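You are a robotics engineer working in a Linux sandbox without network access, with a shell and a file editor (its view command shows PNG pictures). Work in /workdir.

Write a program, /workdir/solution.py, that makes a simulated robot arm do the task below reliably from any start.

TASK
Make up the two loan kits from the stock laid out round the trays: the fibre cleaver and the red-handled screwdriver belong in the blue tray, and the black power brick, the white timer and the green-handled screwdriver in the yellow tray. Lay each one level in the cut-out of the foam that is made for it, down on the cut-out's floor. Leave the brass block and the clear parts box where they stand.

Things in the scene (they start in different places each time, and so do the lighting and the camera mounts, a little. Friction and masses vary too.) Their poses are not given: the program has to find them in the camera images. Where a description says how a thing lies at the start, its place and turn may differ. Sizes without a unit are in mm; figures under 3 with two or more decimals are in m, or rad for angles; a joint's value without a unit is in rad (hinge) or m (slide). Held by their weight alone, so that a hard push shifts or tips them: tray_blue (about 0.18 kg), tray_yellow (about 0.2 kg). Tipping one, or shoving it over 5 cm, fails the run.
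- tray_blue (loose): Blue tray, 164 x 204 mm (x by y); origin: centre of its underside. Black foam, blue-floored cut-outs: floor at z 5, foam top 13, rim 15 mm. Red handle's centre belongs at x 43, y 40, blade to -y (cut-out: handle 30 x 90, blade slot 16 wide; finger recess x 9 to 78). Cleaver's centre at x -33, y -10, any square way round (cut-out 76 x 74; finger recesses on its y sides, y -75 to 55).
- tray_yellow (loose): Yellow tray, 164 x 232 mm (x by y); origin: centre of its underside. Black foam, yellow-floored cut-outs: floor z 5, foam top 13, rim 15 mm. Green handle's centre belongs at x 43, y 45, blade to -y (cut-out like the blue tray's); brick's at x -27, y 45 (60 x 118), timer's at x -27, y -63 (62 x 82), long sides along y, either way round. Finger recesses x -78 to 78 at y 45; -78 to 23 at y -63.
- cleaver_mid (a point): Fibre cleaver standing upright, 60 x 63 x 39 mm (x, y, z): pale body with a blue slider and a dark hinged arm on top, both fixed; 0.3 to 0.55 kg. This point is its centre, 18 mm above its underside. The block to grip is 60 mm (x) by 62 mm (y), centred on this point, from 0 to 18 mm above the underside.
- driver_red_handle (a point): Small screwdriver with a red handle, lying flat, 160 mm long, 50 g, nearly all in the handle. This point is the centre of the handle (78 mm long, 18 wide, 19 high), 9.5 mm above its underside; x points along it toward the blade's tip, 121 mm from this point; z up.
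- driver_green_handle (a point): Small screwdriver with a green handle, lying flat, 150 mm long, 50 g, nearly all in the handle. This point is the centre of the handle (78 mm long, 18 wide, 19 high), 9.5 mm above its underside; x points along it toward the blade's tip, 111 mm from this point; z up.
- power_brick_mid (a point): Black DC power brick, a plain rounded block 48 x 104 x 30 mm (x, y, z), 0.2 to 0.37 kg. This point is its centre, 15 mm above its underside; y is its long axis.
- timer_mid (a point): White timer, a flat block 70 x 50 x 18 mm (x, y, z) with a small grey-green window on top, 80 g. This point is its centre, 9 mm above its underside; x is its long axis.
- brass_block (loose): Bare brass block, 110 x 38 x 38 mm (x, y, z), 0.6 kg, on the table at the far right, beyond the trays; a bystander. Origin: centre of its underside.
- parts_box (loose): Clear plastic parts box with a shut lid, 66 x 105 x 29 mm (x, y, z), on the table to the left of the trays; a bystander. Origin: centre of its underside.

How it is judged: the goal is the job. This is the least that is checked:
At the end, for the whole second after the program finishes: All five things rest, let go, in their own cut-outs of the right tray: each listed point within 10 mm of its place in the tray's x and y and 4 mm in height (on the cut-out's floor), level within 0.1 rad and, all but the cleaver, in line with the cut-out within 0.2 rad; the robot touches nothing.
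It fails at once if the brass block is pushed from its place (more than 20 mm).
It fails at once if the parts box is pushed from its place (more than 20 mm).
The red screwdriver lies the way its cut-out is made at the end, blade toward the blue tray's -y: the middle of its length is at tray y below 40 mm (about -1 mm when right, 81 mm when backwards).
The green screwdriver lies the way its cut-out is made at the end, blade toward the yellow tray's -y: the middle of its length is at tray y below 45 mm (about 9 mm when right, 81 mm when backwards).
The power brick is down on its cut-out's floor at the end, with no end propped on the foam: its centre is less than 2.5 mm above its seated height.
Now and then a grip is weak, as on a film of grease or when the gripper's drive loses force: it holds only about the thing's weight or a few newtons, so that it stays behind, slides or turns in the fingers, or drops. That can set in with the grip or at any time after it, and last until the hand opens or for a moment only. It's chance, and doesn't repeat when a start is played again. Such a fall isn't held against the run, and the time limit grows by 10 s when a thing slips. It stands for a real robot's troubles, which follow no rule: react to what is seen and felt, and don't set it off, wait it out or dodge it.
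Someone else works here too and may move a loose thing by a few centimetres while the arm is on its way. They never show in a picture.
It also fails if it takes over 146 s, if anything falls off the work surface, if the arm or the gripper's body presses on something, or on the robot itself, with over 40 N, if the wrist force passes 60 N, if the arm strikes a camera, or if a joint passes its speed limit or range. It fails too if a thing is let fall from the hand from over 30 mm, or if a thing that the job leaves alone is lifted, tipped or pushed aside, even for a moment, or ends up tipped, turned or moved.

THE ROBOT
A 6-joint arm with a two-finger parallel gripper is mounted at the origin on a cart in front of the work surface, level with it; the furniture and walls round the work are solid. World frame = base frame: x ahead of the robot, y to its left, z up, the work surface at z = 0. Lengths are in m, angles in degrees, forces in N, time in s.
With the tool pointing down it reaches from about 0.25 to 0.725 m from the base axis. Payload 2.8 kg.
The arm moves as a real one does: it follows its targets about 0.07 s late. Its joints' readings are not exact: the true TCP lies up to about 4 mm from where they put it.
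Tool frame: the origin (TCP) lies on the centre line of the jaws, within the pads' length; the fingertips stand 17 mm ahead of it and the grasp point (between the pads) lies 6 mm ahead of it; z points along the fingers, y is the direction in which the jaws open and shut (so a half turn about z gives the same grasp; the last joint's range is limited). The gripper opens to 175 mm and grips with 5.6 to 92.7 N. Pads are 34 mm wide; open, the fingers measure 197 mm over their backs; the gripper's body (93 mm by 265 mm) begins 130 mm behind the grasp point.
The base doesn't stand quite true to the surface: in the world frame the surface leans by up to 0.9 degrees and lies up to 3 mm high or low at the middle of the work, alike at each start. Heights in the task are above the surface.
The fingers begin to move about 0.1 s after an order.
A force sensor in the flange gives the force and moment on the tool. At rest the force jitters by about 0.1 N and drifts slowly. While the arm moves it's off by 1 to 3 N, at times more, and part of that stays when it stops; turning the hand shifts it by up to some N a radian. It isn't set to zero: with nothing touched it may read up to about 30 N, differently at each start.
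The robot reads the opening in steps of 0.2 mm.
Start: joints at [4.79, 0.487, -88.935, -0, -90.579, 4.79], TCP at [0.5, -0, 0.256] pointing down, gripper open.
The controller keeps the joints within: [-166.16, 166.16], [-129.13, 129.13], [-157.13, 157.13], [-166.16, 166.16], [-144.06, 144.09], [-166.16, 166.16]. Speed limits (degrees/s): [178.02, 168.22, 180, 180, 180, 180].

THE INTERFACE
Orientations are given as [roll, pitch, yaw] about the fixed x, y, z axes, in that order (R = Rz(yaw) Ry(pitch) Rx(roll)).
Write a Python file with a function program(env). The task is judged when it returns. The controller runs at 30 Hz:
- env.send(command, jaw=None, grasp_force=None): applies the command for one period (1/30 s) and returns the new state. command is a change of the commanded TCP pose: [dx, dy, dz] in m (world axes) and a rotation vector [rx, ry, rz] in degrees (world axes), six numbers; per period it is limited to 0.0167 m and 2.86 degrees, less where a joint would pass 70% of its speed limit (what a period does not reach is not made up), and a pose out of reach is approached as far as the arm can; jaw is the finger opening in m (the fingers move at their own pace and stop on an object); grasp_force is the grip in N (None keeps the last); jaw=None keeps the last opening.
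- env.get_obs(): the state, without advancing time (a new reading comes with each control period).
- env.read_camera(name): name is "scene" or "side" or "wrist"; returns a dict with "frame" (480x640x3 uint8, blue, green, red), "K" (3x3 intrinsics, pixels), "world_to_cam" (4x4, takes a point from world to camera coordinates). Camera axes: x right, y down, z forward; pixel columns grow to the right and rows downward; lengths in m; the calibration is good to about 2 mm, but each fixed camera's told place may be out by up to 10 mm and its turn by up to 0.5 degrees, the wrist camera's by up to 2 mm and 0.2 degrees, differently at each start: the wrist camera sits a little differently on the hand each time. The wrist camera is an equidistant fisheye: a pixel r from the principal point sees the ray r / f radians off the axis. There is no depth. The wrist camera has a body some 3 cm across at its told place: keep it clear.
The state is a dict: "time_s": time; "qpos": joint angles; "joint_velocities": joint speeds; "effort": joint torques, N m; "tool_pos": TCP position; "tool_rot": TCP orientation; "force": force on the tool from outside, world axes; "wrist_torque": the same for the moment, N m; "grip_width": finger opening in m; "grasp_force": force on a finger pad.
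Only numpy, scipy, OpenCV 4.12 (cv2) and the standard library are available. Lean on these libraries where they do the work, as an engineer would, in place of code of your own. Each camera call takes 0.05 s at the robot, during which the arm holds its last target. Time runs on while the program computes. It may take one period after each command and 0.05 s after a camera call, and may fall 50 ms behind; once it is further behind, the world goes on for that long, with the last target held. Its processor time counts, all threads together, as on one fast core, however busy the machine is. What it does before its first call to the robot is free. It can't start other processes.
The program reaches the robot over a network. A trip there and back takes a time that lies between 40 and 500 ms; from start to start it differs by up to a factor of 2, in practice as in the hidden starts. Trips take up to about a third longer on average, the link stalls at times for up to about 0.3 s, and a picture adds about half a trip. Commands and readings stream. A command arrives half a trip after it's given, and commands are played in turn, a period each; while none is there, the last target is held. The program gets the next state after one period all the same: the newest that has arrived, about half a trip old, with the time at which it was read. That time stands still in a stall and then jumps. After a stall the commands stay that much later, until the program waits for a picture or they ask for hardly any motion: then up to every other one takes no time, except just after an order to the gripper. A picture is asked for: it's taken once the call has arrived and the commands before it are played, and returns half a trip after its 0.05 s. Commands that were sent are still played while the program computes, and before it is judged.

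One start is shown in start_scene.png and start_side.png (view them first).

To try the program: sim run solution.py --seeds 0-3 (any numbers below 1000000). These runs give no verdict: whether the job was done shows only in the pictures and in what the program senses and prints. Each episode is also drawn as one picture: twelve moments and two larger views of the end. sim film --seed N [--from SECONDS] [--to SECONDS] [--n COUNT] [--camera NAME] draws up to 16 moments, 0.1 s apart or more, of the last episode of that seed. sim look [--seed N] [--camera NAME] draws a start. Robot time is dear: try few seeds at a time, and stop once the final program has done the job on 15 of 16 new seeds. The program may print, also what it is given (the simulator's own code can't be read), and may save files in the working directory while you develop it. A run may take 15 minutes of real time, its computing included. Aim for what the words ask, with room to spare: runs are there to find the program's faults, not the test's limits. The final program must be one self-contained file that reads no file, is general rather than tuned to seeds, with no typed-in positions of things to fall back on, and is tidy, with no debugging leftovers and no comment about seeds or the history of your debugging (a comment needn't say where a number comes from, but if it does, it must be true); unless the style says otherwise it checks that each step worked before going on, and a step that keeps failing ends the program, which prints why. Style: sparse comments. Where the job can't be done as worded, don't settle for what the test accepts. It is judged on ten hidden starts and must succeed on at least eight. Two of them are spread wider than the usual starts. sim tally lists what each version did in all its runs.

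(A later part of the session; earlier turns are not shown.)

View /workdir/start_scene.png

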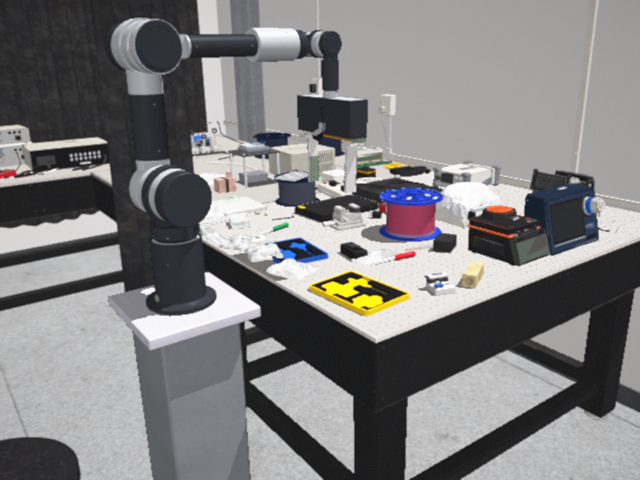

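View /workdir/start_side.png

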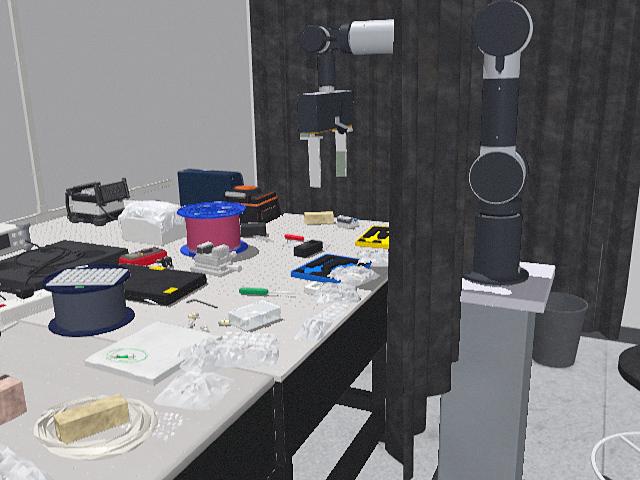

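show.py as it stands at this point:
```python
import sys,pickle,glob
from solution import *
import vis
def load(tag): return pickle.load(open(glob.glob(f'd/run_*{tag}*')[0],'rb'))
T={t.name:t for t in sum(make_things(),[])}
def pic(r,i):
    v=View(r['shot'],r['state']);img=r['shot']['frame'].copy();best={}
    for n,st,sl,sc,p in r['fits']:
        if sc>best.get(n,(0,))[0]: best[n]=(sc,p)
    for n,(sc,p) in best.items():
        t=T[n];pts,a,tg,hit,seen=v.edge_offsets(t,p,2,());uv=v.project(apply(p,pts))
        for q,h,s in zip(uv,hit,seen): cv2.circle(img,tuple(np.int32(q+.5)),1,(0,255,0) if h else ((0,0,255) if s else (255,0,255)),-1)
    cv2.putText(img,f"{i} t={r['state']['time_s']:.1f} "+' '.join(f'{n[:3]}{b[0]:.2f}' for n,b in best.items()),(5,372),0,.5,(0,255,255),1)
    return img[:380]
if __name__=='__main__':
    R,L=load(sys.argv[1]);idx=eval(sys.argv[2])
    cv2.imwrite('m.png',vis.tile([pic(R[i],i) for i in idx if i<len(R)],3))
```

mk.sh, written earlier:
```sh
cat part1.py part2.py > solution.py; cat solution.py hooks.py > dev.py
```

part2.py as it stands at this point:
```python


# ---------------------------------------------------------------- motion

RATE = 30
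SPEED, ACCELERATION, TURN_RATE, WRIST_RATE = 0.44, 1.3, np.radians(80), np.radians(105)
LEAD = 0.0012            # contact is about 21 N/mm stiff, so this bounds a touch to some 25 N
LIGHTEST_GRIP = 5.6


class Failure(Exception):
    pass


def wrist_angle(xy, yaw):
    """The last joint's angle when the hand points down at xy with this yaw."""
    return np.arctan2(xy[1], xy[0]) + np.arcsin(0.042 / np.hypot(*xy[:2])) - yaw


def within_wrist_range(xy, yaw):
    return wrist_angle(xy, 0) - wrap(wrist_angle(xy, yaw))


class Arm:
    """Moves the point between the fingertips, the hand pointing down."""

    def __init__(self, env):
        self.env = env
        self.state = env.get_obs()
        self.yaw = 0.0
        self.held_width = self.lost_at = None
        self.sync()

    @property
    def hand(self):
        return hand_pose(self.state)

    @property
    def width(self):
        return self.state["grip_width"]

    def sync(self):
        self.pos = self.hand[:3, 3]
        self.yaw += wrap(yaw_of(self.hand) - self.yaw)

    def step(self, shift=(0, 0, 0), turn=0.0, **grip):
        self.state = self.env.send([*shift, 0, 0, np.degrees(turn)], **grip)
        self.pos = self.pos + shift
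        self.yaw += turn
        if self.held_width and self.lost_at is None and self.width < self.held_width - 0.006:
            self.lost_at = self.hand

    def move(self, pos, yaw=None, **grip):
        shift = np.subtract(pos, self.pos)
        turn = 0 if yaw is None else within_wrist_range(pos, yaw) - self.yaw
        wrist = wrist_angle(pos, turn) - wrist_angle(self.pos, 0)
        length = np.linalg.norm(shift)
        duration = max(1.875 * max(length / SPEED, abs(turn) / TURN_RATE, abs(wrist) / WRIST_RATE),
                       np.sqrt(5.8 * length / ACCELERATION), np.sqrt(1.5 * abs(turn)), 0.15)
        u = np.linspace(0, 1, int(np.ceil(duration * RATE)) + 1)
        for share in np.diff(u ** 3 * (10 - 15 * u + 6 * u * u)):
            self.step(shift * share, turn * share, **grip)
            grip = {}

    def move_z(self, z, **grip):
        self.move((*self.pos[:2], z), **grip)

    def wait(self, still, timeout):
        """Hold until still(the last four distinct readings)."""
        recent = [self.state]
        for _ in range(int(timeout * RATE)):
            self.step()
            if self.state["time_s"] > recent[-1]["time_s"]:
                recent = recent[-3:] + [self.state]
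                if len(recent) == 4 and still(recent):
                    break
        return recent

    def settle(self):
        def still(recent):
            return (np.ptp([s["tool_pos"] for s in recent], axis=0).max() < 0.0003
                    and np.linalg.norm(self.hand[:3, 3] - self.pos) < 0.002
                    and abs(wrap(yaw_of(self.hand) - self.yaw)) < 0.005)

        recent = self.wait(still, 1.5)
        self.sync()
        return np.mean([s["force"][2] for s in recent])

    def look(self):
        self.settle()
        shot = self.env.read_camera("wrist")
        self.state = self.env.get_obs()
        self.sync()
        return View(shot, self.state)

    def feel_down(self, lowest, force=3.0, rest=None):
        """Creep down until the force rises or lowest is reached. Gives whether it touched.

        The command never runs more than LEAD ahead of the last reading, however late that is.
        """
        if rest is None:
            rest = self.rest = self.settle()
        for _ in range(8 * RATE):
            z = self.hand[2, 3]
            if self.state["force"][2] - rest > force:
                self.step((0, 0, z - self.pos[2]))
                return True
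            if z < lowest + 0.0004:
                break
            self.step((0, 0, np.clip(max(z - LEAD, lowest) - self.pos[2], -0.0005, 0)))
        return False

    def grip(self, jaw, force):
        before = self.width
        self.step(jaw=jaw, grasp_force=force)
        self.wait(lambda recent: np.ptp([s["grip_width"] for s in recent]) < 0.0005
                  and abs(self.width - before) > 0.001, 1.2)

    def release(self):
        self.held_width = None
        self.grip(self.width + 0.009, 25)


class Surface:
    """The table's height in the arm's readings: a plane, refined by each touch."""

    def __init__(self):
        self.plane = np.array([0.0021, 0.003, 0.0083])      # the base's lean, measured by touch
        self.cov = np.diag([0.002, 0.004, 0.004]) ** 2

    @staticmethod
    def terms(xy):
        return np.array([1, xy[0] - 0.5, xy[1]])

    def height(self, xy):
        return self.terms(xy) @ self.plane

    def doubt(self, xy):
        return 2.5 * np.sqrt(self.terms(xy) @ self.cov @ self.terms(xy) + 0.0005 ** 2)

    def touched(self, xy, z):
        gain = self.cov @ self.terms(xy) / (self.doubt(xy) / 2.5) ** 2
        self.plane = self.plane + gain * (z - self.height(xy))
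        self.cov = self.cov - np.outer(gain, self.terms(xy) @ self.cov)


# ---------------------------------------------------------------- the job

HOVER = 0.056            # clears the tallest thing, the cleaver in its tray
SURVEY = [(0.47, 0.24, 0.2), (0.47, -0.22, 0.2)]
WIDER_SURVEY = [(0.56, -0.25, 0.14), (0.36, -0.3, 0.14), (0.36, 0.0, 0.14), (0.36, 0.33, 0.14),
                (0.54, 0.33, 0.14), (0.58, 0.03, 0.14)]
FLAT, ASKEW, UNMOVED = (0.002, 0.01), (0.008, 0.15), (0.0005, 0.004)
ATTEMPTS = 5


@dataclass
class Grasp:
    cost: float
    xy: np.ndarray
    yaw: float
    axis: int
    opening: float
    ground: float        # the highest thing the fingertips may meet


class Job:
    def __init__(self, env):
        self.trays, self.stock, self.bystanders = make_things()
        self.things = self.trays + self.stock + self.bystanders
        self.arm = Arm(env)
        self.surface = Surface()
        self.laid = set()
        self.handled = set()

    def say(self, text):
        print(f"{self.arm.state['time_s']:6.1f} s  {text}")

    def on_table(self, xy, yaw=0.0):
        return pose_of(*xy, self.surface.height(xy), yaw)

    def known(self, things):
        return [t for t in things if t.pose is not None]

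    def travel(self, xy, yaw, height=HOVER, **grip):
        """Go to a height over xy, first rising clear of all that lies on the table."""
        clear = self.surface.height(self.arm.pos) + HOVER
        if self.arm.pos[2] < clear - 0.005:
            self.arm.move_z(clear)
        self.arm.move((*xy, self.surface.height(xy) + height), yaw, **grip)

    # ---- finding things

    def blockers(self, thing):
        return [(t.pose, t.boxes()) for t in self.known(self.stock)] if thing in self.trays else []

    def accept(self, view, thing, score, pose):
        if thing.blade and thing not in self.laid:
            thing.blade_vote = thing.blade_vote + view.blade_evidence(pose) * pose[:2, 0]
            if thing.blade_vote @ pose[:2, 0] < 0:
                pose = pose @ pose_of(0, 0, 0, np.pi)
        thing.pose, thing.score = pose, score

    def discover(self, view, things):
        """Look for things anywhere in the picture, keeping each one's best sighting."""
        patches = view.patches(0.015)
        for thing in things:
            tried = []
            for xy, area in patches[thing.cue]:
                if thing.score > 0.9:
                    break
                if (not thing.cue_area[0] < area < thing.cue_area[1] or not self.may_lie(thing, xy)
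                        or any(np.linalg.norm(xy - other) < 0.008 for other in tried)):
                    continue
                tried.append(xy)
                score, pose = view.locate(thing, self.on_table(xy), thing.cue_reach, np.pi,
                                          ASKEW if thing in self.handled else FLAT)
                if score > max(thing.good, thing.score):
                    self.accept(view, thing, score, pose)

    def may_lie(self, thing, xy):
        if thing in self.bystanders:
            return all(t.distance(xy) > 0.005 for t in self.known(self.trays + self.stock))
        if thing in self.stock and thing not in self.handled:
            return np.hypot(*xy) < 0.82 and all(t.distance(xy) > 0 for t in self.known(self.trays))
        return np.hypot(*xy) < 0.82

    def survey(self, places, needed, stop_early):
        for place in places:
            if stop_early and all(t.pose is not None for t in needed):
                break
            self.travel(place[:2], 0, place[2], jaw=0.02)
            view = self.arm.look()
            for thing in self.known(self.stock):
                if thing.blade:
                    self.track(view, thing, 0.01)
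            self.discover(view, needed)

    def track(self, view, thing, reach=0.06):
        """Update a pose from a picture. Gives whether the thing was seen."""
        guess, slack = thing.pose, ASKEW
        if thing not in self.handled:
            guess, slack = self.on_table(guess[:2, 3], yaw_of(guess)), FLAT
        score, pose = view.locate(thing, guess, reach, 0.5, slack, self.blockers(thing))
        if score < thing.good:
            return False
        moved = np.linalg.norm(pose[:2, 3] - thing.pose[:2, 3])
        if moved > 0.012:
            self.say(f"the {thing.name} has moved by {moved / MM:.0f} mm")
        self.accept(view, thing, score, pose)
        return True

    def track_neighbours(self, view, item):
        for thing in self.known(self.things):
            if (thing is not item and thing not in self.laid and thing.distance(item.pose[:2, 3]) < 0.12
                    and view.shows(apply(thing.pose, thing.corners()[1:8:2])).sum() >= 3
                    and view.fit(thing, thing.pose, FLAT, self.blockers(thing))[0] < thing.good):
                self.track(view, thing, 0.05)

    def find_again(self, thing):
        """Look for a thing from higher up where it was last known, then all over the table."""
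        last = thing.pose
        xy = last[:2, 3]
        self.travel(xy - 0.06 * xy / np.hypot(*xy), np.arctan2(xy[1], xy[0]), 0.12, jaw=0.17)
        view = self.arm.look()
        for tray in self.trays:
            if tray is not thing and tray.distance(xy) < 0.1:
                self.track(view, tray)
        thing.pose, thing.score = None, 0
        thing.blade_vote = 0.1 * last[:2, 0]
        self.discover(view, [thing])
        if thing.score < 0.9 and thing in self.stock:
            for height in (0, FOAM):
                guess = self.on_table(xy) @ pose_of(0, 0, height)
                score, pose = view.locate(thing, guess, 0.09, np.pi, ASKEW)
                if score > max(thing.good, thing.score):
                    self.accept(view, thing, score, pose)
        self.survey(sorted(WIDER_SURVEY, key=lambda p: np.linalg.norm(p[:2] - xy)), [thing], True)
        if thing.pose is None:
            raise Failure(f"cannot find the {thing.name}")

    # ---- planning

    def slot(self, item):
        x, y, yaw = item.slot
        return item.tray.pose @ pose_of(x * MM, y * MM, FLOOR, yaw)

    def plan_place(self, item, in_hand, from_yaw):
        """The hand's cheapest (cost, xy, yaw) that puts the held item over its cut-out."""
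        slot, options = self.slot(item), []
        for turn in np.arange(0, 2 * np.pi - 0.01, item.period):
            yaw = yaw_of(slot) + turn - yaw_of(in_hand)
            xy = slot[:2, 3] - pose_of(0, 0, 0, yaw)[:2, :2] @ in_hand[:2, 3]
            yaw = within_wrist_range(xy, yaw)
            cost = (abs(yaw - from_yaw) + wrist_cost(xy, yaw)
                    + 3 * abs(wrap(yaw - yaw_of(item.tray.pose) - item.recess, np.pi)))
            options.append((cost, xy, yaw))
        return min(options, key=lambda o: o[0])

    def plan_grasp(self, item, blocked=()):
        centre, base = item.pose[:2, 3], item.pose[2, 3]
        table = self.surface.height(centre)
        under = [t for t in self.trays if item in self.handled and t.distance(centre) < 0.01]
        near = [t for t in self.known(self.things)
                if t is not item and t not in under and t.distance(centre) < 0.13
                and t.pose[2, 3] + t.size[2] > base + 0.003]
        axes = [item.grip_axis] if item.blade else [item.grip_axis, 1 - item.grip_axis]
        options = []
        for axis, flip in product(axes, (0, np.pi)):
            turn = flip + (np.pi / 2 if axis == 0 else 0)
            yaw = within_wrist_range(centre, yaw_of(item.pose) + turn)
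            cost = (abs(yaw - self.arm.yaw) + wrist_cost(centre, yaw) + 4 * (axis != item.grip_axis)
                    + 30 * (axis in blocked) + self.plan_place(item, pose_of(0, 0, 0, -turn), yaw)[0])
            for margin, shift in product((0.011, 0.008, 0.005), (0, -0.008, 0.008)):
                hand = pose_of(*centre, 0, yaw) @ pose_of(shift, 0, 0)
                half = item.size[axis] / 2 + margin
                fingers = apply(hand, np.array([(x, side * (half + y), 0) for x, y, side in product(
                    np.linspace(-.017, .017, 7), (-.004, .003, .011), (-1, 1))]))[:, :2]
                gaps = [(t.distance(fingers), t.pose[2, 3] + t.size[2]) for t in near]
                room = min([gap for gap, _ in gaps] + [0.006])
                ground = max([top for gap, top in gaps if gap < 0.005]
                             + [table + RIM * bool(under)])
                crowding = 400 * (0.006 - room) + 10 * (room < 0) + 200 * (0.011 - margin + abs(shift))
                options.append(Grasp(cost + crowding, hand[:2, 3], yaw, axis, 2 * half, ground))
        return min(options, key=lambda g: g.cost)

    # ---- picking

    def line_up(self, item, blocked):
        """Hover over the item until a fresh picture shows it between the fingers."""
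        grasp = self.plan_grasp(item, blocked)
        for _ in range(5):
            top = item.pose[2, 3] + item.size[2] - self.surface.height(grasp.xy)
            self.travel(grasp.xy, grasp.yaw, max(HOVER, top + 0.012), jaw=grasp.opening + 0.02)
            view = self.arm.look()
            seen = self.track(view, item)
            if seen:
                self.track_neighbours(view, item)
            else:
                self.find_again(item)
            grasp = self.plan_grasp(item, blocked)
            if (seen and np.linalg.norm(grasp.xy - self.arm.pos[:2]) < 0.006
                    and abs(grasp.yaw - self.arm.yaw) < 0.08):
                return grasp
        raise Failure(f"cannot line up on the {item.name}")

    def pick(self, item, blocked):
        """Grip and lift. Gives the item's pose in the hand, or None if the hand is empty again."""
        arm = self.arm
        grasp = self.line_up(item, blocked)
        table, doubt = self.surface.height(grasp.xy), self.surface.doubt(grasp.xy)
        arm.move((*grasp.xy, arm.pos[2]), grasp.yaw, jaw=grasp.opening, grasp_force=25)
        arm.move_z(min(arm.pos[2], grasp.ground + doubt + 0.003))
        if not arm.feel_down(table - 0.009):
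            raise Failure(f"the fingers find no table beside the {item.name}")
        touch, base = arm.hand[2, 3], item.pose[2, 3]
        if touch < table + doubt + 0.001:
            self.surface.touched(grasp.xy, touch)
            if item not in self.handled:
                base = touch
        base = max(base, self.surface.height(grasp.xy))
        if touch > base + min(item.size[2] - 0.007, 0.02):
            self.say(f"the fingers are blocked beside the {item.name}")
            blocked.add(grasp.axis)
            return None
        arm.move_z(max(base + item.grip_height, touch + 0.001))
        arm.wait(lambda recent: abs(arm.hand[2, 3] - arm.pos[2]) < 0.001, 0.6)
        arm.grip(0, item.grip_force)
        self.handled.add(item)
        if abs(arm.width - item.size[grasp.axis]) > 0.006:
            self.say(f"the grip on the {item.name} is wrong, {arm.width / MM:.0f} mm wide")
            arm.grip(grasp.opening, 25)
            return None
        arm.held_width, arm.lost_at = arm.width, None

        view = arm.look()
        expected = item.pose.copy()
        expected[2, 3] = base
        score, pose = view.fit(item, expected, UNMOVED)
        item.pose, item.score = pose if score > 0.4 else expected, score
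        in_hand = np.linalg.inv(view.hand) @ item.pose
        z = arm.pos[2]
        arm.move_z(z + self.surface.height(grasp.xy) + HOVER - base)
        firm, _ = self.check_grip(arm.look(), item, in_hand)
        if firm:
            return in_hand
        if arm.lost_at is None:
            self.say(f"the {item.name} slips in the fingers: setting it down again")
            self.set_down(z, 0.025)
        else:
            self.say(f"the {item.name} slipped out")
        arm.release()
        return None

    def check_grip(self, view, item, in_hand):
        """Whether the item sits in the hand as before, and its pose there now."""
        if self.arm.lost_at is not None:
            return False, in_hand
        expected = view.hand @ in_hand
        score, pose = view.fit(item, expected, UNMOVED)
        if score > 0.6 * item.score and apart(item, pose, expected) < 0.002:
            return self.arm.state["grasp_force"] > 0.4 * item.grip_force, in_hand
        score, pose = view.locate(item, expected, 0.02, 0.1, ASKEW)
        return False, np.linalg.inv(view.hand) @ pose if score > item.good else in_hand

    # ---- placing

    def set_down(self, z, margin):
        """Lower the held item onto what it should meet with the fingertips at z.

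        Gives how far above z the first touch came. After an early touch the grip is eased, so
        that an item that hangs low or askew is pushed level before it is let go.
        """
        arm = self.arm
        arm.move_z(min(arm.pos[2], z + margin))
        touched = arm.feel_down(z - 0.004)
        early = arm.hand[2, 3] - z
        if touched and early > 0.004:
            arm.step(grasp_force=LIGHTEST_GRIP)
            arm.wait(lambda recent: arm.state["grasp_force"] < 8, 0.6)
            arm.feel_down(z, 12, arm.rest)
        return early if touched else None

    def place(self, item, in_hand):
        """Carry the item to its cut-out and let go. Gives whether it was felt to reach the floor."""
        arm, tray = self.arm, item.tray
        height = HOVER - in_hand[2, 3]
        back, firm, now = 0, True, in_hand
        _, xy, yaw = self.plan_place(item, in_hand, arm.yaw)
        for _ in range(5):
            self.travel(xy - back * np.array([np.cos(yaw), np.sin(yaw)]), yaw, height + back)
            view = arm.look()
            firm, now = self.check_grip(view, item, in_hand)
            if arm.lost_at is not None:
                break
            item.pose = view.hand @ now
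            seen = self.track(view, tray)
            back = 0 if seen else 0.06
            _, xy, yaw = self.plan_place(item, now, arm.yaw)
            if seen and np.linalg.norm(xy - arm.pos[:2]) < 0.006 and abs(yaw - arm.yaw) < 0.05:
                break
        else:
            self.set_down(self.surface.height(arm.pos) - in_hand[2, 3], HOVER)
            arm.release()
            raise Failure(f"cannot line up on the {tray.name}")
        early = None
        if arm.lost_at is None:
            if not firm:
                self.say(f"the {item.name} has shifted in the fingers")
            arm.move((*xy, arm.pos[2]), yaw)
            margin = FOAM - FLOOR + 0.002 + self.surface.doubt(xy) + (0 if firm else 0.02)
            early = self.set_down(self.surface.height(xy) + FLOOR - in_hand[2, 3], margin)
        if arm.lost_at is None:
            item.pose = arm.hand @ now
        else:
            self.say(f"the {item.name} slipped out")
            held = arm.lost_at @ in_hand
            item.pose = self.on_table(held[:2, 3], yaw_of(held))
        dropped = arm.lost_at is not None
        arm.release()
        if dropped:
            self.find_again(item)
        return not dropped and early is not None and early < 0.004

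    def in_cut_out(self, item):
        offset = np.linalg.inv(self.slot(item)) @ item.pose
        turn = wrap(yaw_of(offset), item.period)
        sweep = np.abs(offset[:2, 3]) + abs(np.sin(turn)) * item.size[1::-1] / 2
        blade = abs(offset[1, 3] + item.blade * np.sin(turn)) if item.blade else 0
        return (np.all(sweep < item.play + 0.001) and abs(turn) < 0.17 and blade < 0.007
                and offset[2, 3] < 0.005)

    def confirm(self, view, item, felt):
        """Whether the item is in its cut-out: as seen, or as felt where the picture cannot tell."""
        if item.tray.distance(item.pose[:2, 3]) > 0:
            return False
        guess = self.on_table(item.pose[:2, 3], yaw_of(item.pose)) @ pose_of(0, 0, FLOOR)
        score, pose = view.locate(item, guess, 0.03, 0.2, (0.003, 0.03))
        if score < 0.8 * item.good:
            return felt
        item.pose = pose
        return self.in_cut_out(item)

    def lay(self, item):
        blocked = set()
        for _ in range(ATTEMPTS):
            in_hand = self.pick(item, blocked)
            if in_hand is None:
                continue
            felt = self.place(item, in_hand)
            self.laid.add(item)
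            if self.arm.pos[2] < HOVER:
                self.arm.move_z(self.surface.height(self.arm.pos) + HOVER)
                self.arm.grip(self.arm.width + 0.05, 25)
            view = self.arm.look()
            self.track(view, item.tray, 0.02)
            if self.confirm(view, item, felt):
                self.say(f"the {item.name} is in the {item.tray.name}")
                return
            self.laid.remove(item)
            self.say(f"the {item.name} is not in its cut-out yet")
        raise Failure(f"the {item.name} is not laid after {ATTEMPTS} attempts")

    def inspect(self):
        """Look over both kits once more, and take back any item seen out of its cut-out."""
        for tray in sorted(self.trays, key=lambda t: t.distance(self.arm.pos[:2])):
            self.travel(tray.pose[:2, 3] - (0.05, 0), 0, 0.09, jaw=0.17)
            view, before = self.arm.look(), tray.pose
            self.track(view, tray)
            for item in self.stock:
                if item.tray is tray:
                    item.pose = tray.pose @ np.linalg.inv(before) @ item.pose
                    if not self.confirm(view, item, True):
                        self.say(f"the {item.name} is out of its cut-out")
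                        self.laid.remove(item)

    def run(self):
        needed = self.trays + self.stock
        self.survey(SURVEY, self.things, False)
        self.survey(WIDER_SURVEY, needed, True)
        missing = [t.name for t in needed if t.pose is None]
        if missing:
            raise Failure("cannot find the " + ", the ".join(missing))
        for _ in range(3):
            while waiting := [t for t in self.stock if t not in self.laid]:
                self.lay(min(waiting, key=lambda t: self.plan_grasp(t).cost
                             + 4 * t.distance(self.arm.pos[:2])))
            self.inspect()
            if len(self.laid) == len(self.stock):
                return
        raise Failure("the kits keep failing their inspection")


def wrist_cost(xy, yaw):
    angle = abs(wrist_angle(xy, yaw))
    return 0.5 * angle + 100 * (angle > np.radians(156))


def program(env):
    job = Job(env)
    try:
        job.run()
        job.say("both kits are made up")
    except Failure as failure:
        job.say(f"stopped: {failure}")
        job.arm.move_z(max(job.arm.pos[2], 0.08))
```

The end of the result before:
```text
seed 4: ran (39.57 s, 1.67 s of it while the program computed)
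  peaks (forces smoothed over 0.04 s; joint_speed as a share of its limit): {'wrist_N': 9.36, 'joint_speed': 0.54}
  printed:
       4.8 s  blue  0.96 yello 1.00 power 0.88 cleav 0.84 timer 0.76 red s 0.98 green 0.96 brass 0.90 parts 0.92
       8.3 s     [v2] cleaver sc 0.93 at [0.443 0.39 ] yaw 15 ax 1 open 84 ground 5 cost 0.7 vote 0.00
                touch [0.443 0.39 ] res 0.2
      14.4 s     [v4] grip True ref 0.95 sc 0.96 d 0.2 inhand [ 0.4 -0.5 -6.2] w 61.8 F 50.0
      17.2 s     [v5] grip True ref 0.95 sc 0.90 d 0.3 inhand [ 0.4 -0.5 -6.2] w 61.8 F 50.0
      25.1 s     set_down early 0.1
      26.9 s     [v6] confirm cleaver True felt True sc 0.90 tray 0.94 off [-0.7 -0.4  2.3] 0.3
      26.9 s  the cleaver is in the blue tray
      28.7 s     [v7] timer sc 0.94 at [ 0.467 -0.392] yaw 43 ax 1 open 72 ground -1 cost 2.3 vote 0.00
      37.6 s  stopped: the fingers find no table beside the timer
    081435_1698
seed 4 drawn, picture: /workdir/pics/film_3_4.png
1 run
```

```bash
cd /workdir; python -c "
from show import *
R,L=load('081435')
for p,y,s in L:
    t=s['time_s']
    if 9<t<13.2 or 29.2<t<30.8 or 24.5<t<25.6: print(round(t,3),round(p[2]*1e3,2),round(hand_pose(s)[2,3]*1e3,2),np.round(s['force'][2],1),round(s['grip_width']*1e3,1))
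" | pr -3 -t -w 130; python show.py 081435 "range(9)"
```

View /workdir/m.png

```text
9.017 14.65 19.1 -8.9 83.9		   11.217 8.77 9.75 -5.6 83.9		      24.85 10.94 12.05 -8.9 61.8
9.05 14.65 15.47 -7.8 83.9		   11.25 8.55 9.52 -6.2 83.9		      24.883 10.85 11.98 -9.3 61.8
9.083 14.65 13.33 -7.4 83.9		   11.283 8.32 9.28 -5.9 83.9		      24.917 10.78 11.9 -9.5 61.8
9.117 14.65 12.56 -7.0 83.9		   11.317 8.08 9.08 -6.3 83.9		      24.95 10.7 11.82 -9.5 61.8
9.15 14.65 12.64 -4.3 83.9		   11.35 7.88 8.85 -6.4 83.9		      24.983 10.62 11.73 -9.2 61.8
9.183 14.65 12.56 -6.4 83.9		   11.383 7.65 8.63 -5.7 83.9		      25.017 10.53 11.66 -9.1 61.8
9.217 14.65 12.61 -5.1 83.9		   11.417 7.43 8.39 -6.0 83.9		      25.05 10.46 11.59 -8.3 61.8
9.25 14.65 12.59 -5.7 83.9		   11.45 7.19 8.16 -6.0 83.9		      25.083 10.39 11.56 -5.3 61.8
9.283 14.65 12.58 -6.5 83.9		   11.483 6.96 7.94 -6.4 83.9		      25.117 11.56 11.56 -4.1 61.8
9.317 14.65 12.61 -6.1 83.9		   11.517 6.74 7.72 -6.3 83.9		      25.15 11.56 11.56 -3.0 61.8
9.35 14.65 12.73 -5.6 83.9		   11.55 6.52 7.49 -6.0 83.9		      25.183 11.56 11.55 -5.7 61.9
9.383 14.65 12.9 -5.7 83.9		   11.583 6.29 7.27 -6.3 83.9		      25.217 11.56 11.54 -5.7 61.9
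9.417 14.65 13.11 -6.1 83.9		   11.617 6.07 7.05 -6.3 83.9		      25.25 11.56 11.54 -6.1 61.9
9.45 14.65 13.3 -5.7 83.9		   11.65 5.85 6.82 -6.4 83.9		      25.283 11.56 11.55 -5.8 62.3
9.483 14.65 13.51 -5.5 83.9		   11.683 5.62 6.59 -6.1 83.9		      25.317 11.56 11.54 -6.5 65.7
9.517 14.65 13.66 -5.7 83.9		   11.717 5.39 6.38 -6.4 83.9		      25.35 11.56 11.53 -6.2 68.3
9.55 14.65 13.8 -5.5 83.9		   11.75 5.18 6.15 -6.2 83.9		      25.383 11.56 11.54 -5.7 69.6
9.583 14.65 13.92 -5.5 83.9		   11.783 4.95 5.93 -6.2 83.9		      25.417 11.56 11.54 -5.9 70.1
9.617 14.65 13.98 -5.6 83.9		   11.817 4.73 5.7 -6.2 83.9		      25.45 11.56 11.54 -6.1 70.4
9.65 14.65 14.06 -5.7 83.9		   11.85 4.5 5.47 -5.6 83.9		      25.483 11.56 11.54 -5.9 70.6
9.683 13.56 14.1 -5.8 83.9		   11.883 4.27 5.37 0.5 83.9		      25.517 11.56 11.54 -6.6 70.7
9.717 13.06 14.13 -5.9 83.9		   11.917 5.37 5.36 2.5 83.9		      25.55 11.56 11.54 -6.0 70.7
9.75 12.93 14.14 -5.7 83.9		   11.95 5.72 5.35 2.9 83.9		      25.583 11.71 11.54 -5.8 70.7
9.783 12.93 14.14 -5.9 83.9		   11.983 7.27 5.36 3.1 83.9		      29.225 14.78 40.76 -4.6 72.0
9.817 12.93 14.14 -5.8 83.9		   12.017 9.46 5.34 3.3 83.9		      29.258 11.3 34.06 -6.7 72.0
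9.85 12.93 14.14 -6.1 83.9		   12.05 11.01 5.35 3.2 83.9		      29.292 9.17 27.26 -6.4 72.0
9.883 12.93 14.14 -5.7 83.9		   12.083 11.36 5.36 1.4 83.9		      29.325 8.25 20.95 -7.4 72.0
9.917 12.93 14.14 -6.1 83.9		   12.117 11.36 5.51 -6.9 83.9		      29.358 8.1 15.53 -8.7 72.0
9.95 12.93 14.15 -6.4 83.9		   12.15 11.36 6.01 -6.1 83.9		      29.392 8.1 11.39 -8.1 72.0
9.983 12.93 14.15 -6.0 83.9		   12.183 11.36 6.7 -5.7 83.9		      29.425 8.1 8.74 -8.5 72.0
10.017 12.93 14.14 -6.2 83.9		   12.217 11.36 7.41 -6.3 83.9		      29.458 8.1 7.52 -7.9 72.0
10.05 12.93 14.14 -5.7 83.9		   12.25 11.36 8.02 -6.8 83.9		      29.492 8.1 7.34 -7.0 72.0
10.083 12.93 14.09 -6.2 83.9		   12.283 11.36 8.52 -6.1 83.9		      29.525 8.1 7.37 -6.5 72.0
10.117 12.89 14.0 -6.3 83.9		   12.317 11.36 8.93 -5.8 83.9		      29.558 8.1 7.37 -6.0 72.0
10.15 12.8 13.94 -6.1 83.9		   12.35 11.36 9.29 -5.7 83.9		      29.592 8.1 7.36 -6.7 72.0
10.183 12.74 13.89 -5.9 83.9		   12.383 11.36 9.6 -5.3 83.9		      29.625 6.86 7.37 -5.8 72.0
10.217 12.69 13.84 -5.8 83.9		   12.417 11.36 9.88 -6.2 83.9		      29.658 6.36 7.36 -6.7 72.0
10.25 12.64 13.81 -6.0 83.9		   12.45 11.36 10.13 -6.4 83.9		      29.692 6.16 7.36 -6.3 72.0
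10.283 12.61 13.77 -5.9 83.9		   12.483 11.36 10.34 -6.6 83.9		      29.725 6.16 7.35 -6.5 72.0
10.317 12.57 13.72 -6.2 83.9		   12.517 11.36 10.55 -6.5 83.9		      29.758 6.15 7.36 -6.2 72.0
10.35 12.52 13.69 -6.3 83.9		   12.55 11.36 10.71 -6.6 83.9		      29.792 6.15 7.38 -6.1 72.0
10.383 12.49 13.67 -5.7 83.9		   12.583 11.36 10.86 -6.6 83.9		      29.825 6.15 7.36 -6.5 72.0
10.417 12.47 13.64 -6.0 83.9		   12.617 11.36 10.99 -6.2 83.9		      29.858 6.15 7.37 -6.3 72.0
10.45 12.44 13.64 -6.1 83.9		   12.65 11.36 11.09 -6.1 83.9		      29.892 6.15 7.37 -6.3 72.0
10.483 12.44 13.61 -5.9 83.9		   12.683 11.36 11.17 -6.6 83.6		      29.925 6.15 7.36 -6.4 72.0
10.517 12.41 13.6 -6.0 83.9		   12.717 11.36 11.24 -6.2 79.9		      29.958 6.15 7.36 -6.3 72.0
10.55 12.4 13.57 -5.5 83.9		   12.75 11.36 11.29 -6.0 73.8		      29.992 6.15 7.37 -6.4 72.0
10.583 12.37 13.5 -6.1 83.9		   12.783 11.36 11.32 -6.2 66.5		      30.025 6.15 7.37 -6.1 72.0
10.617 12.3 13.38 -6.0 83.9		   12.817 11.36 11.35 -7.4 61.8		      30.058 6.15 7.36 -6.6 72.0
10.65 12.18 13.23 -6.1 83.9		   12.85 11.36 11.35 -6.9 61.8		      30.092 6.15 7.35 -6.6 72.0
10.683 12.03 13.08 -5.8 83.9		   12.883 11.36 11.35 -7.2 61.8		      30.125 6.15 7.35 -6.9 72.0
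10.717 11.88 12.94 -6.1 83.9		   12.917 11.36 11.35 -7.1 61.8		      30.158 6.15 7.36 -6.2 72.0
10.75 11.74 12.77 -6.4 83.9		   12.95 11.36 11.35 -7.4 61.8		      30.192 6.15 7.35 -6.1 72.0
10.783 11.57 12.58 -6.4 83.9		   12.983 11.36 11.36 -6.9 61.8		      30.225 6.15 7.35 -6.5 72.0
10.817 11.38 12.38 -6.2 83.9		   13.017 11.36 11.34 -7.1 61.8		      30.258 6.15 7.36 -6.6 72.0
10.85 11.18 12.18 -6.3 83.9		   13.183 11.51 11.35 -7.2 61.8		      30.292 6.15 7.36 -6.4 72.0
10.883 10.98 11.97 -5.9 83.9		   24.517 11.75 12.86 -9.3 61.8		      30.325 6.15 7.37 -6.7 72.0
10.917 10.77 11.74 -6.2 83.9		   24.55 11.66 12.79 -9.2 61.8		      30.358 6.15 7.36 -6.4 72.0
10.95 10.54 11.54 -5.8 83.9		   24.583 11.59 12.7 -9.0 61.8		      30.392 6.15 7.36 -6.6 72.0
10.983 10.34 11.32 -6.1 83.9		   24.617 11.5 12.62 -9.3 61.8		      30.425 6.15 7.36 -6.6 72.0
11.017 10.12 11.1 -5.9 83.9		   24.65 11.42 12.54 -9.0 61.8		      30.458 6.15 7.36 -6.2 72.0
11.05 9.9 10.87 -5.7 83.9		   24.683 11.34 12.46 -9.1 61.8		      30.492 6.15 7.36 -6.4 72.0
11.083 9.67 10.65 -5.7 83.9		   24.717 11.26 12.38 -8.6 61.8		      30.525 6.15 7.35 -6.6 72.0
11.117 9.45 10.42 -5.6 83.9		   24.75 11.18 12.3 -9.2 61.8		      30.558 6.15 7.36 -6.5 72.0
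11.15 9.22 10.2 -6.0 83.9		   24.783 11.1 12.22 -9.1 61.8		      30.592 6.15 7.36 -6.6 72.0
11.183 9.0 9.97 -6.0 83.9		   24.817 11.02 12.14 -9.0 61.8		      30.625 6.15 7.36 -6.7 72.0
30.658 6.15 7.37 -6.8 72.0		   30.725 6.15 7.36 -6.4 72.0		      30.792 6.15 7.36 -6.5 72.0
30.692 6.15 7.36 -6.7 72.0		   30.758 6.15 7.36 -6.8 72.0
```

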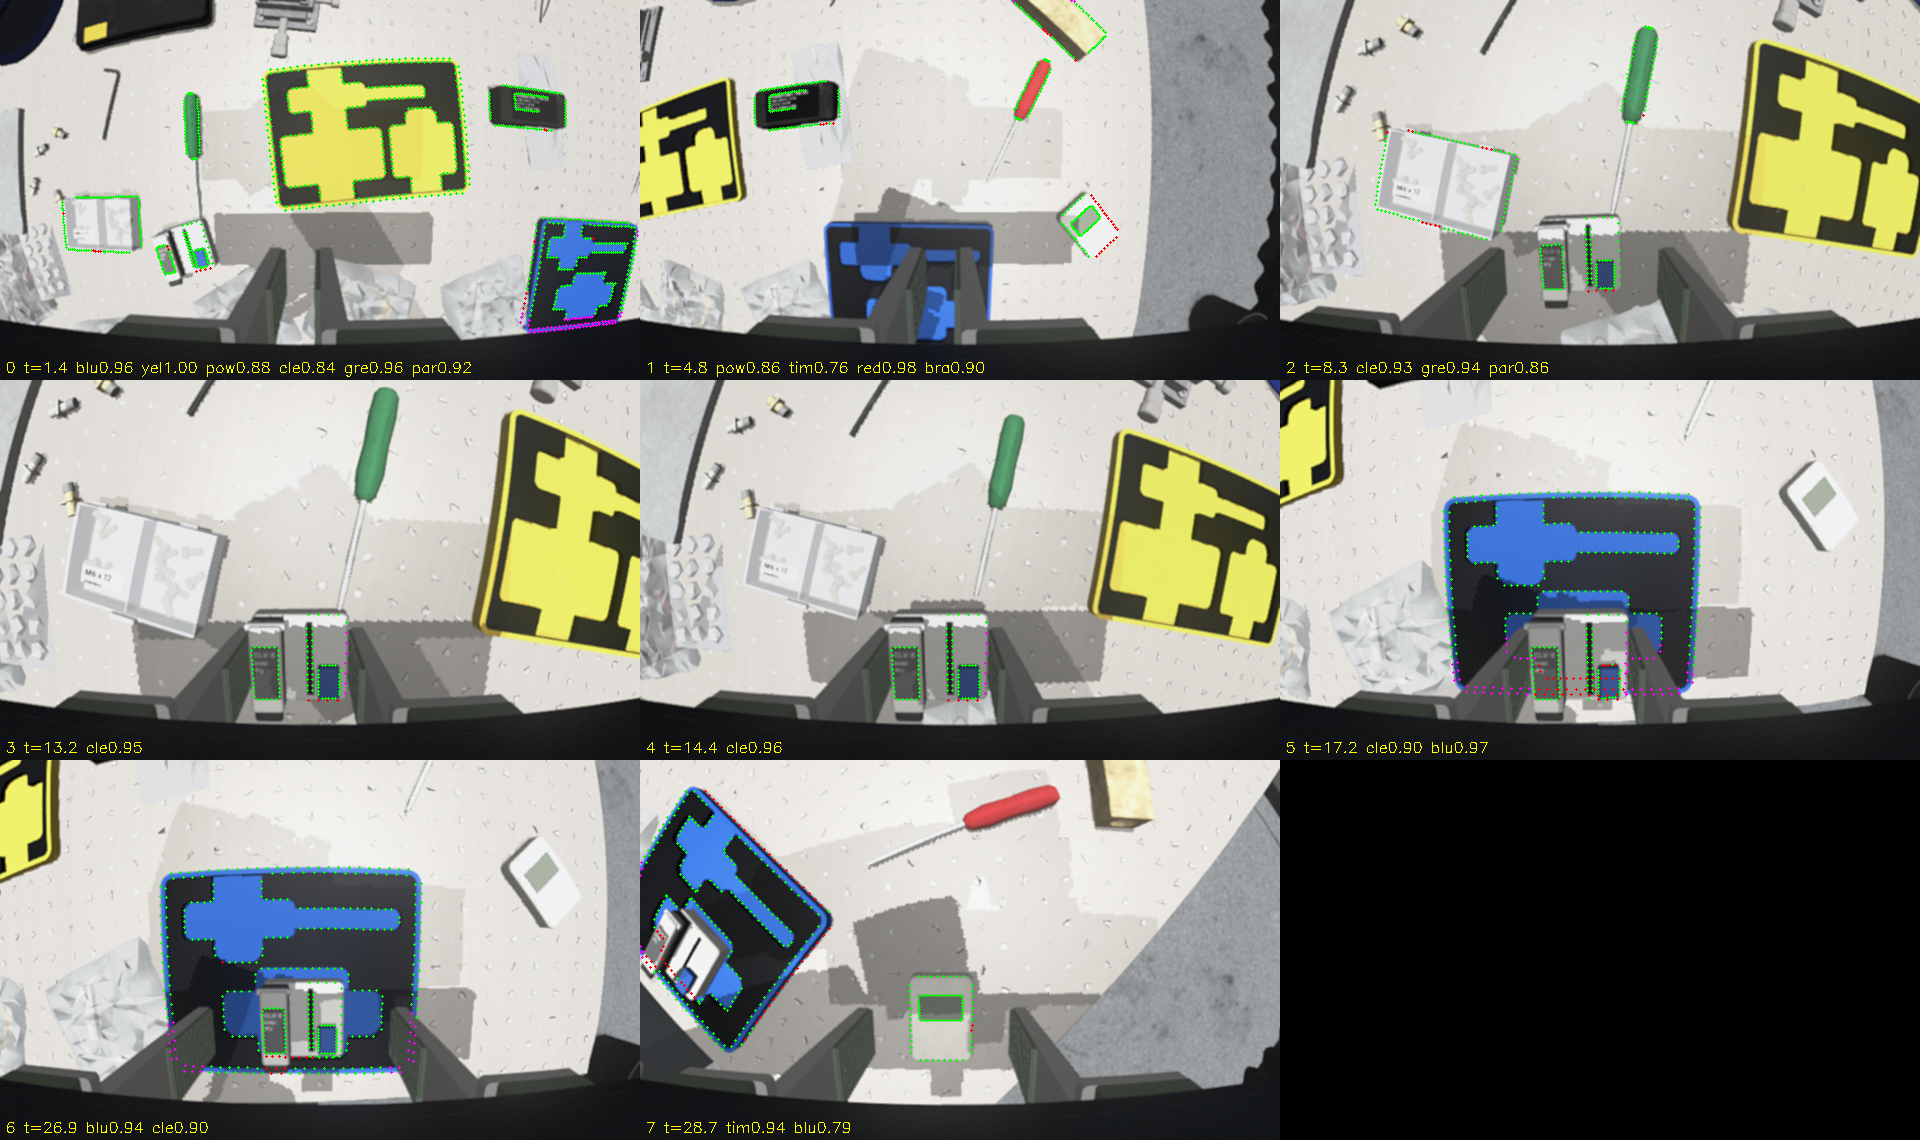

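```bash
cd /workdir; python - <<'E'
s=open('part2.py').read()
def rep(a,b):
    global s
    assert s.count(a)==1,a
    s=s.replace(a,b)
rep('''LEAD = 0.0012            # contact is about 21 N/mm stiff, so this bounds a touch to some 25 N
''','''START = (0.5, 0.0, 0.2555 - TIP)
LEAD = 0.0015            # contact is about 21 N/mm stiff, so this bounds a touch to some 30 N
''')
rep('''        self.yaw = 0.0
        self.held_width = self.lost_at = None
        self.sync()
''','''        self.pos, self.yaw = np.array(START), 0.0        # as commanded
        self.held_width = self.lost_at = None
''')
rep('''    def sync(self):
        self.pos = self.hand[:3, 3]
        self.yaw += wrap(yaw_of(self.hand) - self.yaw)

''','')
rep('''    def settle(self):
        def still(recent):
            return (np.ptp([s["tool_pos"] for s in recent], axis=0).max() < 0.0003
                    and np.linalg.norm(self.hand[:3, 3] - self.pos) < 0.002
                    and abs(wrap(yaw_of(self.hand) - self.yaw)) < 0.005)

        recent = self.wait(still, 1.5)
        self.sync()
        return np.mean([s["force"][2] for s in recent])

    def look(self):
        self.settle()
        shot = self.env.read_camera("wrist")
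        self.state = self.env.get_obs()
        self.sync()
        return View(shot, self.state)

    def feel_down(self, lowest, force=3.0, rest=None):
        """Creep down until the force rises or lowest is reached. Gives whether it touched.

        The command never runs more than LEAD ahead of the last reading, however late that is.
        """
        if rest is None:
            rest = self.rest = self.settle()
        for _ in range(8 * RATE):
            z = self.hand[2, 3]
            if self.state["force"][2] - rest > force:
                self.step((0, 0, z - self.pos[2]))
                return True
            if z < lowest + 0.0004:
                break
            self.step((0, 0, np.clip(max(z - LEAD, lowest) - self.pos[2], -0.0005, 0)))
        return False
''','''    def arrived(self):
        return (np.linalg.norm(self.hand[:3, 3] - self.pos) < 0.003
                and abs(wrap(yaw_of(self.hand) - self.yaw)) < 0.008)

    def settle(self):
        """Wait for the arm to come to rest. Gives the upward force read there."""
        recent = self.wait(lambda recent: self.arrived() and np.ptp(
            [s["tool_pos"] for s in recent], axis=0).max() < 0.0007, 1.5)
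        if not self.arrived():       # the controller has cut a command short
            self.pos = self.hand[:3, 3]
            self.yaw += wrap(yaw_of(self.hand) - self.yaw)
        return np.median([s["force"][2] for s in recent])

    def look(self):
        self.settle()
        shot = self.env.read_camera("wrist")
        self.state = self.env.get_obs()
        return View(shot, self.state)

    def feel_down(self, lowest, limit):
        """Creep down until the upward force passes limit or lowest is reached. True on a touch.

        The command runs only LEAD ahead of the last reading, however late that is, and a little
        more while friction holds the arm still.
        """
        lead = LEAD
        for _ in range(10 * RATE):
            z, time = self.hand[2, 3], self.state["time_s"]
            if self.state["force"][2] > limit:
                self.step((0, 0, z - self.pos[2]))
                return True
            if z < lowest + 0.0005:
                break
            self.step((0, 0, np.clip(max(z - lead, lowest) - self.pos[2], -0.0004, 0)))
            if self.state["time_s"] > time:
                lead = max(lead + (0.00003 if z - self.hand[2, 3] < 0.0001 else -0.00003), LEAD)
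        return False
''')
rep("if not arm.feel_down(table - 0.009):","if not arm.feel_down(table - 0.009, arm.settle() + TOUCH):")
rep("touched = arm.feel_down(z - 0.004)","rest = arm.settle()\n        touched = arm.feel_down(z - 0.004, rest + TOUCH)")
rep("arm.feel_down(z, 12, arm.rest)","arm.feel_down(z, rest + 12)")
rep("LIGHTEST_GRIP = 5.6","TOUCH, LIGHTEST_GRIP = 3.5, 5.6")
rep('''        arm.wait(lambda recent: abs(arm.hand[2, 3] - arm.pos[2]) < 0.001, 0.6)
''','''        arm.wait(lambda recent: abs(arm.hand[2, 3] - arm.pos[2]) < 0.0015, 0.6)
''')
open('part2.py','w').write(s)
E
sh mk.sh; sim run dev.py --seeds 4-5
```

```text
seed 4: ran (92.52 s, 3.13 s of it while the program computed)
  peaks (forces smoothed over 0.04 s; joint_speed as a share of its limit): {'wrist_N': 18.39, 'joint_speed': 0.56}
  printed:
       4.7 s  blue  0.96 yello 1.00 power 0.90 cleav 0.82 timer 0.76 red s 0.98 green 0.98 brass 0.94 parts 0.92
       8.2 s     [v2] cleaver sc 0.96 at [0.443 0.39 ] yaw 15 ax 1 open 84 ground 5 cost 0.7 vote 0.00
                touch [0.443 0.39 ] res 0.2
      12.6 s     [v4] grip True ref 0.96 sc 0.92 d 0.6 inhand [ 0.2 -0.5 -5.9] w 61.6 F 50.0
      15.2 s     [v5] grip True ref 0.96 sc 0.90 d 0.5 inhand [ 0.2 -0.5 -5.9] w 61.6 F 50.0
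      17.7 s     set_down early 2.5
      19.4 s     [v6] confirm cleaver True felt True sc 0.88 tray 0.95 off [-0.7 -0.1  2.2] 0.2
      19.4 s  the cleaver is in the blue tray
      20.8 s     [v7] timer sc 0.92 at [ 0.467 -0.392] yaw 43 ax 1 open 72 ground -1 cost 2.3 vote 0.00
                touch [ 0.467 -0.392] res -0.3
      25.2 s     [v9] grip True ref 0.88 sc 0.88 d 0.3 inhand [ 1.2 -1.8 -6.2] w 49.9 F 25.0
      27.6 s     [v10] grip True ref 0.88 sc 0.87 d 0.3 inhand [ 1.2 -1.8 -6.2] w 49.9 F 25.0
      30.2 s     set_down early -0.6
      31.9 s     [v11] confirm timer True felt True sc 1.00 tray 0.99 off [-0.2  0.1  0.9] -0.4
      31.9 s  the timer is in the yellow tray
      49.6 s     [v18] power brick sc 0.68 at [ 0.619 -0.039] yaw 91 ax 0 open 70 ground 2 cost 1.5 vote 0.10
                touch [ 0.619 -0.039] res 0.0
      53.4 s     [v20] grip True ref 0.56 sc 0.56 d 0.2 inhand [ 0.2 -0.3 -9.2] w 47.9 F 40.0
      54.8 s     [v21] grip True ref 0.56 sc 0.61 d 0.6 inhand [ 0.2 -0.3 -9.2] w 47.9 F 40.0
      57.4 s     set_down early -0.3
      59.1 s     [v22] confirm power brick True felt True sc 0.74 tray 0.92 off [ 2.4 -0.1 -3.8] 1.7
      59.1 s  the power brick is in the yellow tray
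      61.6 s     [v23] green screwdriver sc 0.79 at [0.588 0.375] yaw 2 ax 1 open 40 ground 6 cost 2.6 vote 1.13
                touch [0.588 0.375] res -0.2
      65.7 s     [v25] grip True ref 0.90 sc 0.93 d 0.5 inhand [-0.  -1.8 -4.8] w 18.3 F 24.9
      68.2 s     [v26] grip True ref 0.90 sc 0.87 d 1.0 inhand [-0.  -1.8 -4.8] w 18.3 F 24.9
      70.6 s     set_down early 0.1
      72.5 s     [v27] confirm green screwdriver True felt True sc 0.94 tray 0.92 off [ 0.  -0.2 -2.4] -0.3
      72.5 s  the green screwdriver is in the yellow tray
      75.8 s     [v28] red screwdriver sc 0.90 at [ 0.625 -0.321] yaw -25 ax 1 open 40 ground -0 cost 2.9 vote 0.13
                touch [ 0.625 -0.321] res 0.1
      79.7 s     [v30] grip True ref 0.93 sc 0.93 d 0.2 inhand [ 0.4 -1.8 -4.8] w 18.3 F 25.0
      82.6 s     [v31] grip True ref 0.93 sc 1.00 d 1.3 inhand [ 0.4 -1.8 -4.8] w 18.3 F 25.0
      85.0 s     set_down early 0.0
      86.7 s     [v32] confirm red screwdriver True felt True sc 1.00 tray 0.95 off [-1.1 -0.1  1.3] -0.7
      86.7 s  the red screwdriver is in the blue tray
      89.0 s     [v33] confirm cleaver True felt True sc 0.87 tray 0.98 off [-1.   0.1  2.1] 0.2
      89.0 s     [v33] confirm red screwdriver True felt True sc 0.98 tray 0.98 off [-0.6  0.   1.6] -0.5
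      91.0 s     [v34] confirm power brick True felt True sc 0.63 tray 0.97 off [ 2.  -2.2  1.4] 2.2
      91.0 s     [v34] confirm timer True felt True sc 1.00 tray 0.97 off [-0.7 -0.4  1.6] -0.3
      91.0 s     [v34] confirm green screwdriver True felt True sc 0.96 tray 0.97 off [-1.3  0.2 -0.8] -0.3
      91.0 s  both kits are made up
    081701_1770
seed 5: ran (101.09 s, 2.79 s of it while the program computed)
  peaks (forces smoothed over 0.04 s; joint_speed as a share of its limit): {'wrist_N': 22.96, 'joint_speed': 0.58}
  printed:
       4.9 s  blue  0.94 yello 0.90 power 0.90 cleav 0.95 timer 0.99 red s 0.98 green 0.88 brass 0.98 parts 0.79
       7.3 s     [v2] timer sc 0.80 at [0.615 0.076] yaw 14 ax 1 open 72 ground 3 cost 1.9 vote 0.00
                touch [0.615 0.076] res 0.0
      11.7 s     [v4] grip True ref 0.96 sc 0.92 d 0.4 inhand [ 0.8 -2.2 -6.1] w 49.9 F 24.9
      13.6 s     [v5] grip True ref 0.96 sc 0.91 d 0.5 inhand [ 0.8 -2.2 -6.1] w 49.9 F 24.9
      16.4 s     set_down early 0.0
      18.2 s     [v6] confirm timer True felt True sc 0.91 tray 0.73 off [-0.5  0.2 -0.6] -0.5
      18.2 s  the timer is in the yellow tray
      25.7 s     [v9] power brick sc 0.76 at [ 0.509 -0.336] yaw -100 ax 0 open 70 ground -1 cost 1.8 vote 0.10
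                touch [ 0.509 -0.336] res -0.1
      29.6 s     [v11] grip False ref 0.68 sc 0.72 d 2.2 inhand [  0.2   2.5 -22.2] w 47.9 F 39.9
      29.6 s  the power brick slips in the fingers: setting it down again
      33.6 s     set_down early -0.4
      35.3 s     [v12] power brick sc 0.90 at [ 0.51  -0.331] yaw -101 ax 0 open 70 ground -1 cost 1.8 vote 0.10
                touch [ 0.51  -0.331] res -0.0
      39.4 s     [v14] grip True ref 0.58 sc 0.54 d 0.4 inhand [-7.5 -2.  -9.1] w 47.9 F 40.0
      41.9 s     [v15] grip False ref 0.58 sc 0.44 d 2.2 inhand [  4.4   3.6 -16.6] w 47.9 F 40.0
      42.5 s     [v16] grip True ref 0.58 sc 0.51 d 0.7 inhand [-7.5 -2.  -9.1] w 47.9 F 40.0
      43.1 s     [v17] grip True ref 0.58 sc 0.46 d 1.1 inhand [-7.5 -2.  -9.1] w 47.9 F 40.0
      45.6 s     set_down early 7.5
      47.3 s     [v18] confirm power brick False felt False sc 0.87 tray 0.68 off [ 0.2 -9.  -4.5] 0.2
      47.3 s  the power brick is not in its cut-out yet
      47.8 s     [v19] power brick sc 0.86 at [0.389 0.157] yaw -96 ax 0 open 70 ground 18 cost 2.2 vote 0.10
      51.6 s     [v21] grip True ref 0.80 sc 0.78 d 0.3 inhand [  0.7  -0.3 -12.7] w 47.9 F 39.9
      52.2 s     [v22] grip True ref 0.80 sc 0.81 d 0.2 inhand [  0.7  -0.3 -12.7] w 47.9 F 39.9
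      55.3 s     set_down early None
      57.1 s     [v23] confirm power brick True felt False sc 0.69 tray 0.66 off [-2.3  3.4 -4.8] -0.2
      57.1 s  the power brick is in the yellow tray
      59.0 s     [v24] cleaver sc 0.95 at [0.483 0.323] yaw -26 ax 1 open 84 ground 5 cost 1.1 vote 0.00
                touch [0.483 0.323] res 0.2
      63.0 s     [v26] grip True ref 0.96 sc 0.98 d 0.2 inhand [ 0.2 -1.  -5.9] w 61.8 F 50.0
      65.4 s     [v27] grip True ref 0.96 sc 0.77 d 1.6 inhand [ 0.2 -1.  -5.9] w 61.5 F 50.0
      68.1 s     set_down early 8.2
      69.8 s     [v28] confirm cleaver True felt False sc 0.89 tray 0.95 off [-0.1  0.1  1.1] 0.1
      69.8 s  the cleaver is in the blue tray
      71.3 s     [v29] red screwdriver sc 0.90 at [ 0.672 -0.107] yaw 20 ax 1 open 40 ground 2 cost 2.2 vote 0.78
                touch [ 0.672 -0.107] res -0.1
      75.3 s     [v31] grip True ref 0.93 sc 0.90 d 0.4 inhand [ 0.2 -2.4 -4.9] w 18.3 F 25.0
      77.1 s     [v32] grip True ref 0.93 sc 0.97 d 1.2 inhand [ 0.2 -2.4 -4.9] w 18.3 F 25.0
      79.6 s     set_down early -0.2
      81.4 s     [v33] confirm red screwdriver True felt True sc 0.98 tray 0.87 off [-0.6 -0.4  0.5] -1.0
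      81.4 s  the red screwdriver is in the blue tray
      84.4 s     [v34] green screwdriver sc 0.77 at [0.569 0.416] yaw -21 ax 1 open 40 ground 6 cost 2.9 vote 0.57
                touch [0.569 0.416] res -0.2
      88.7 s     [v36] grip True ref 0.90 sc 0.93 d 0.4 inhand [ 0.7 -2.3 -4.9] w 18.3 F 25.0
      91.4 s     [v37] grip True ref 0.90 sc 0.97 d 0.5 inhand [ 0.7 -2.3 -4.9] w 18.3 F 25.0
      94.0 s     set_down early 0.3
      95.8 s     [v38] confirm green screwdriver True felt True sc 0.92 tray 0.72 off [ 0.6 -0.4 -3.5] -0.7
      95.8 s  the green screwdriver is in the yellow tray
      98.1 s     [v39] confirm power brick True felt True sc 0.69 tray 0.76 off [-2.7  1.7 -1.3] 1.8
      98.1 s     [v39] confirm timer True felt True sc 0.91 tray 0.76 off [-0.3  1.4  0.2] -0.1
      98.1 s     [v39] confirm green screwdriver True felt True sc 0.88 tray 0.76 off [-0.8 -0.1 -1.7] -0.4
      99.6 s     [v40] confirm cleaver True felt True sc 0.93 tray 0.94 off [-0.2  0.1  2.6] 0.1
      99.6 s     [v40] confirm red screwdriver True felt True sc 1.00 tray 0.94 off [-0.2 -0.2  1.5] -0.7
      99.6 s  both kits are made up
    081718_1772
seed 4 drawn, picture: /workdir/pics/film_5_4.png
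seed 5 drawn, picture: /workdir/pics/film_5_5.png
2 run
```

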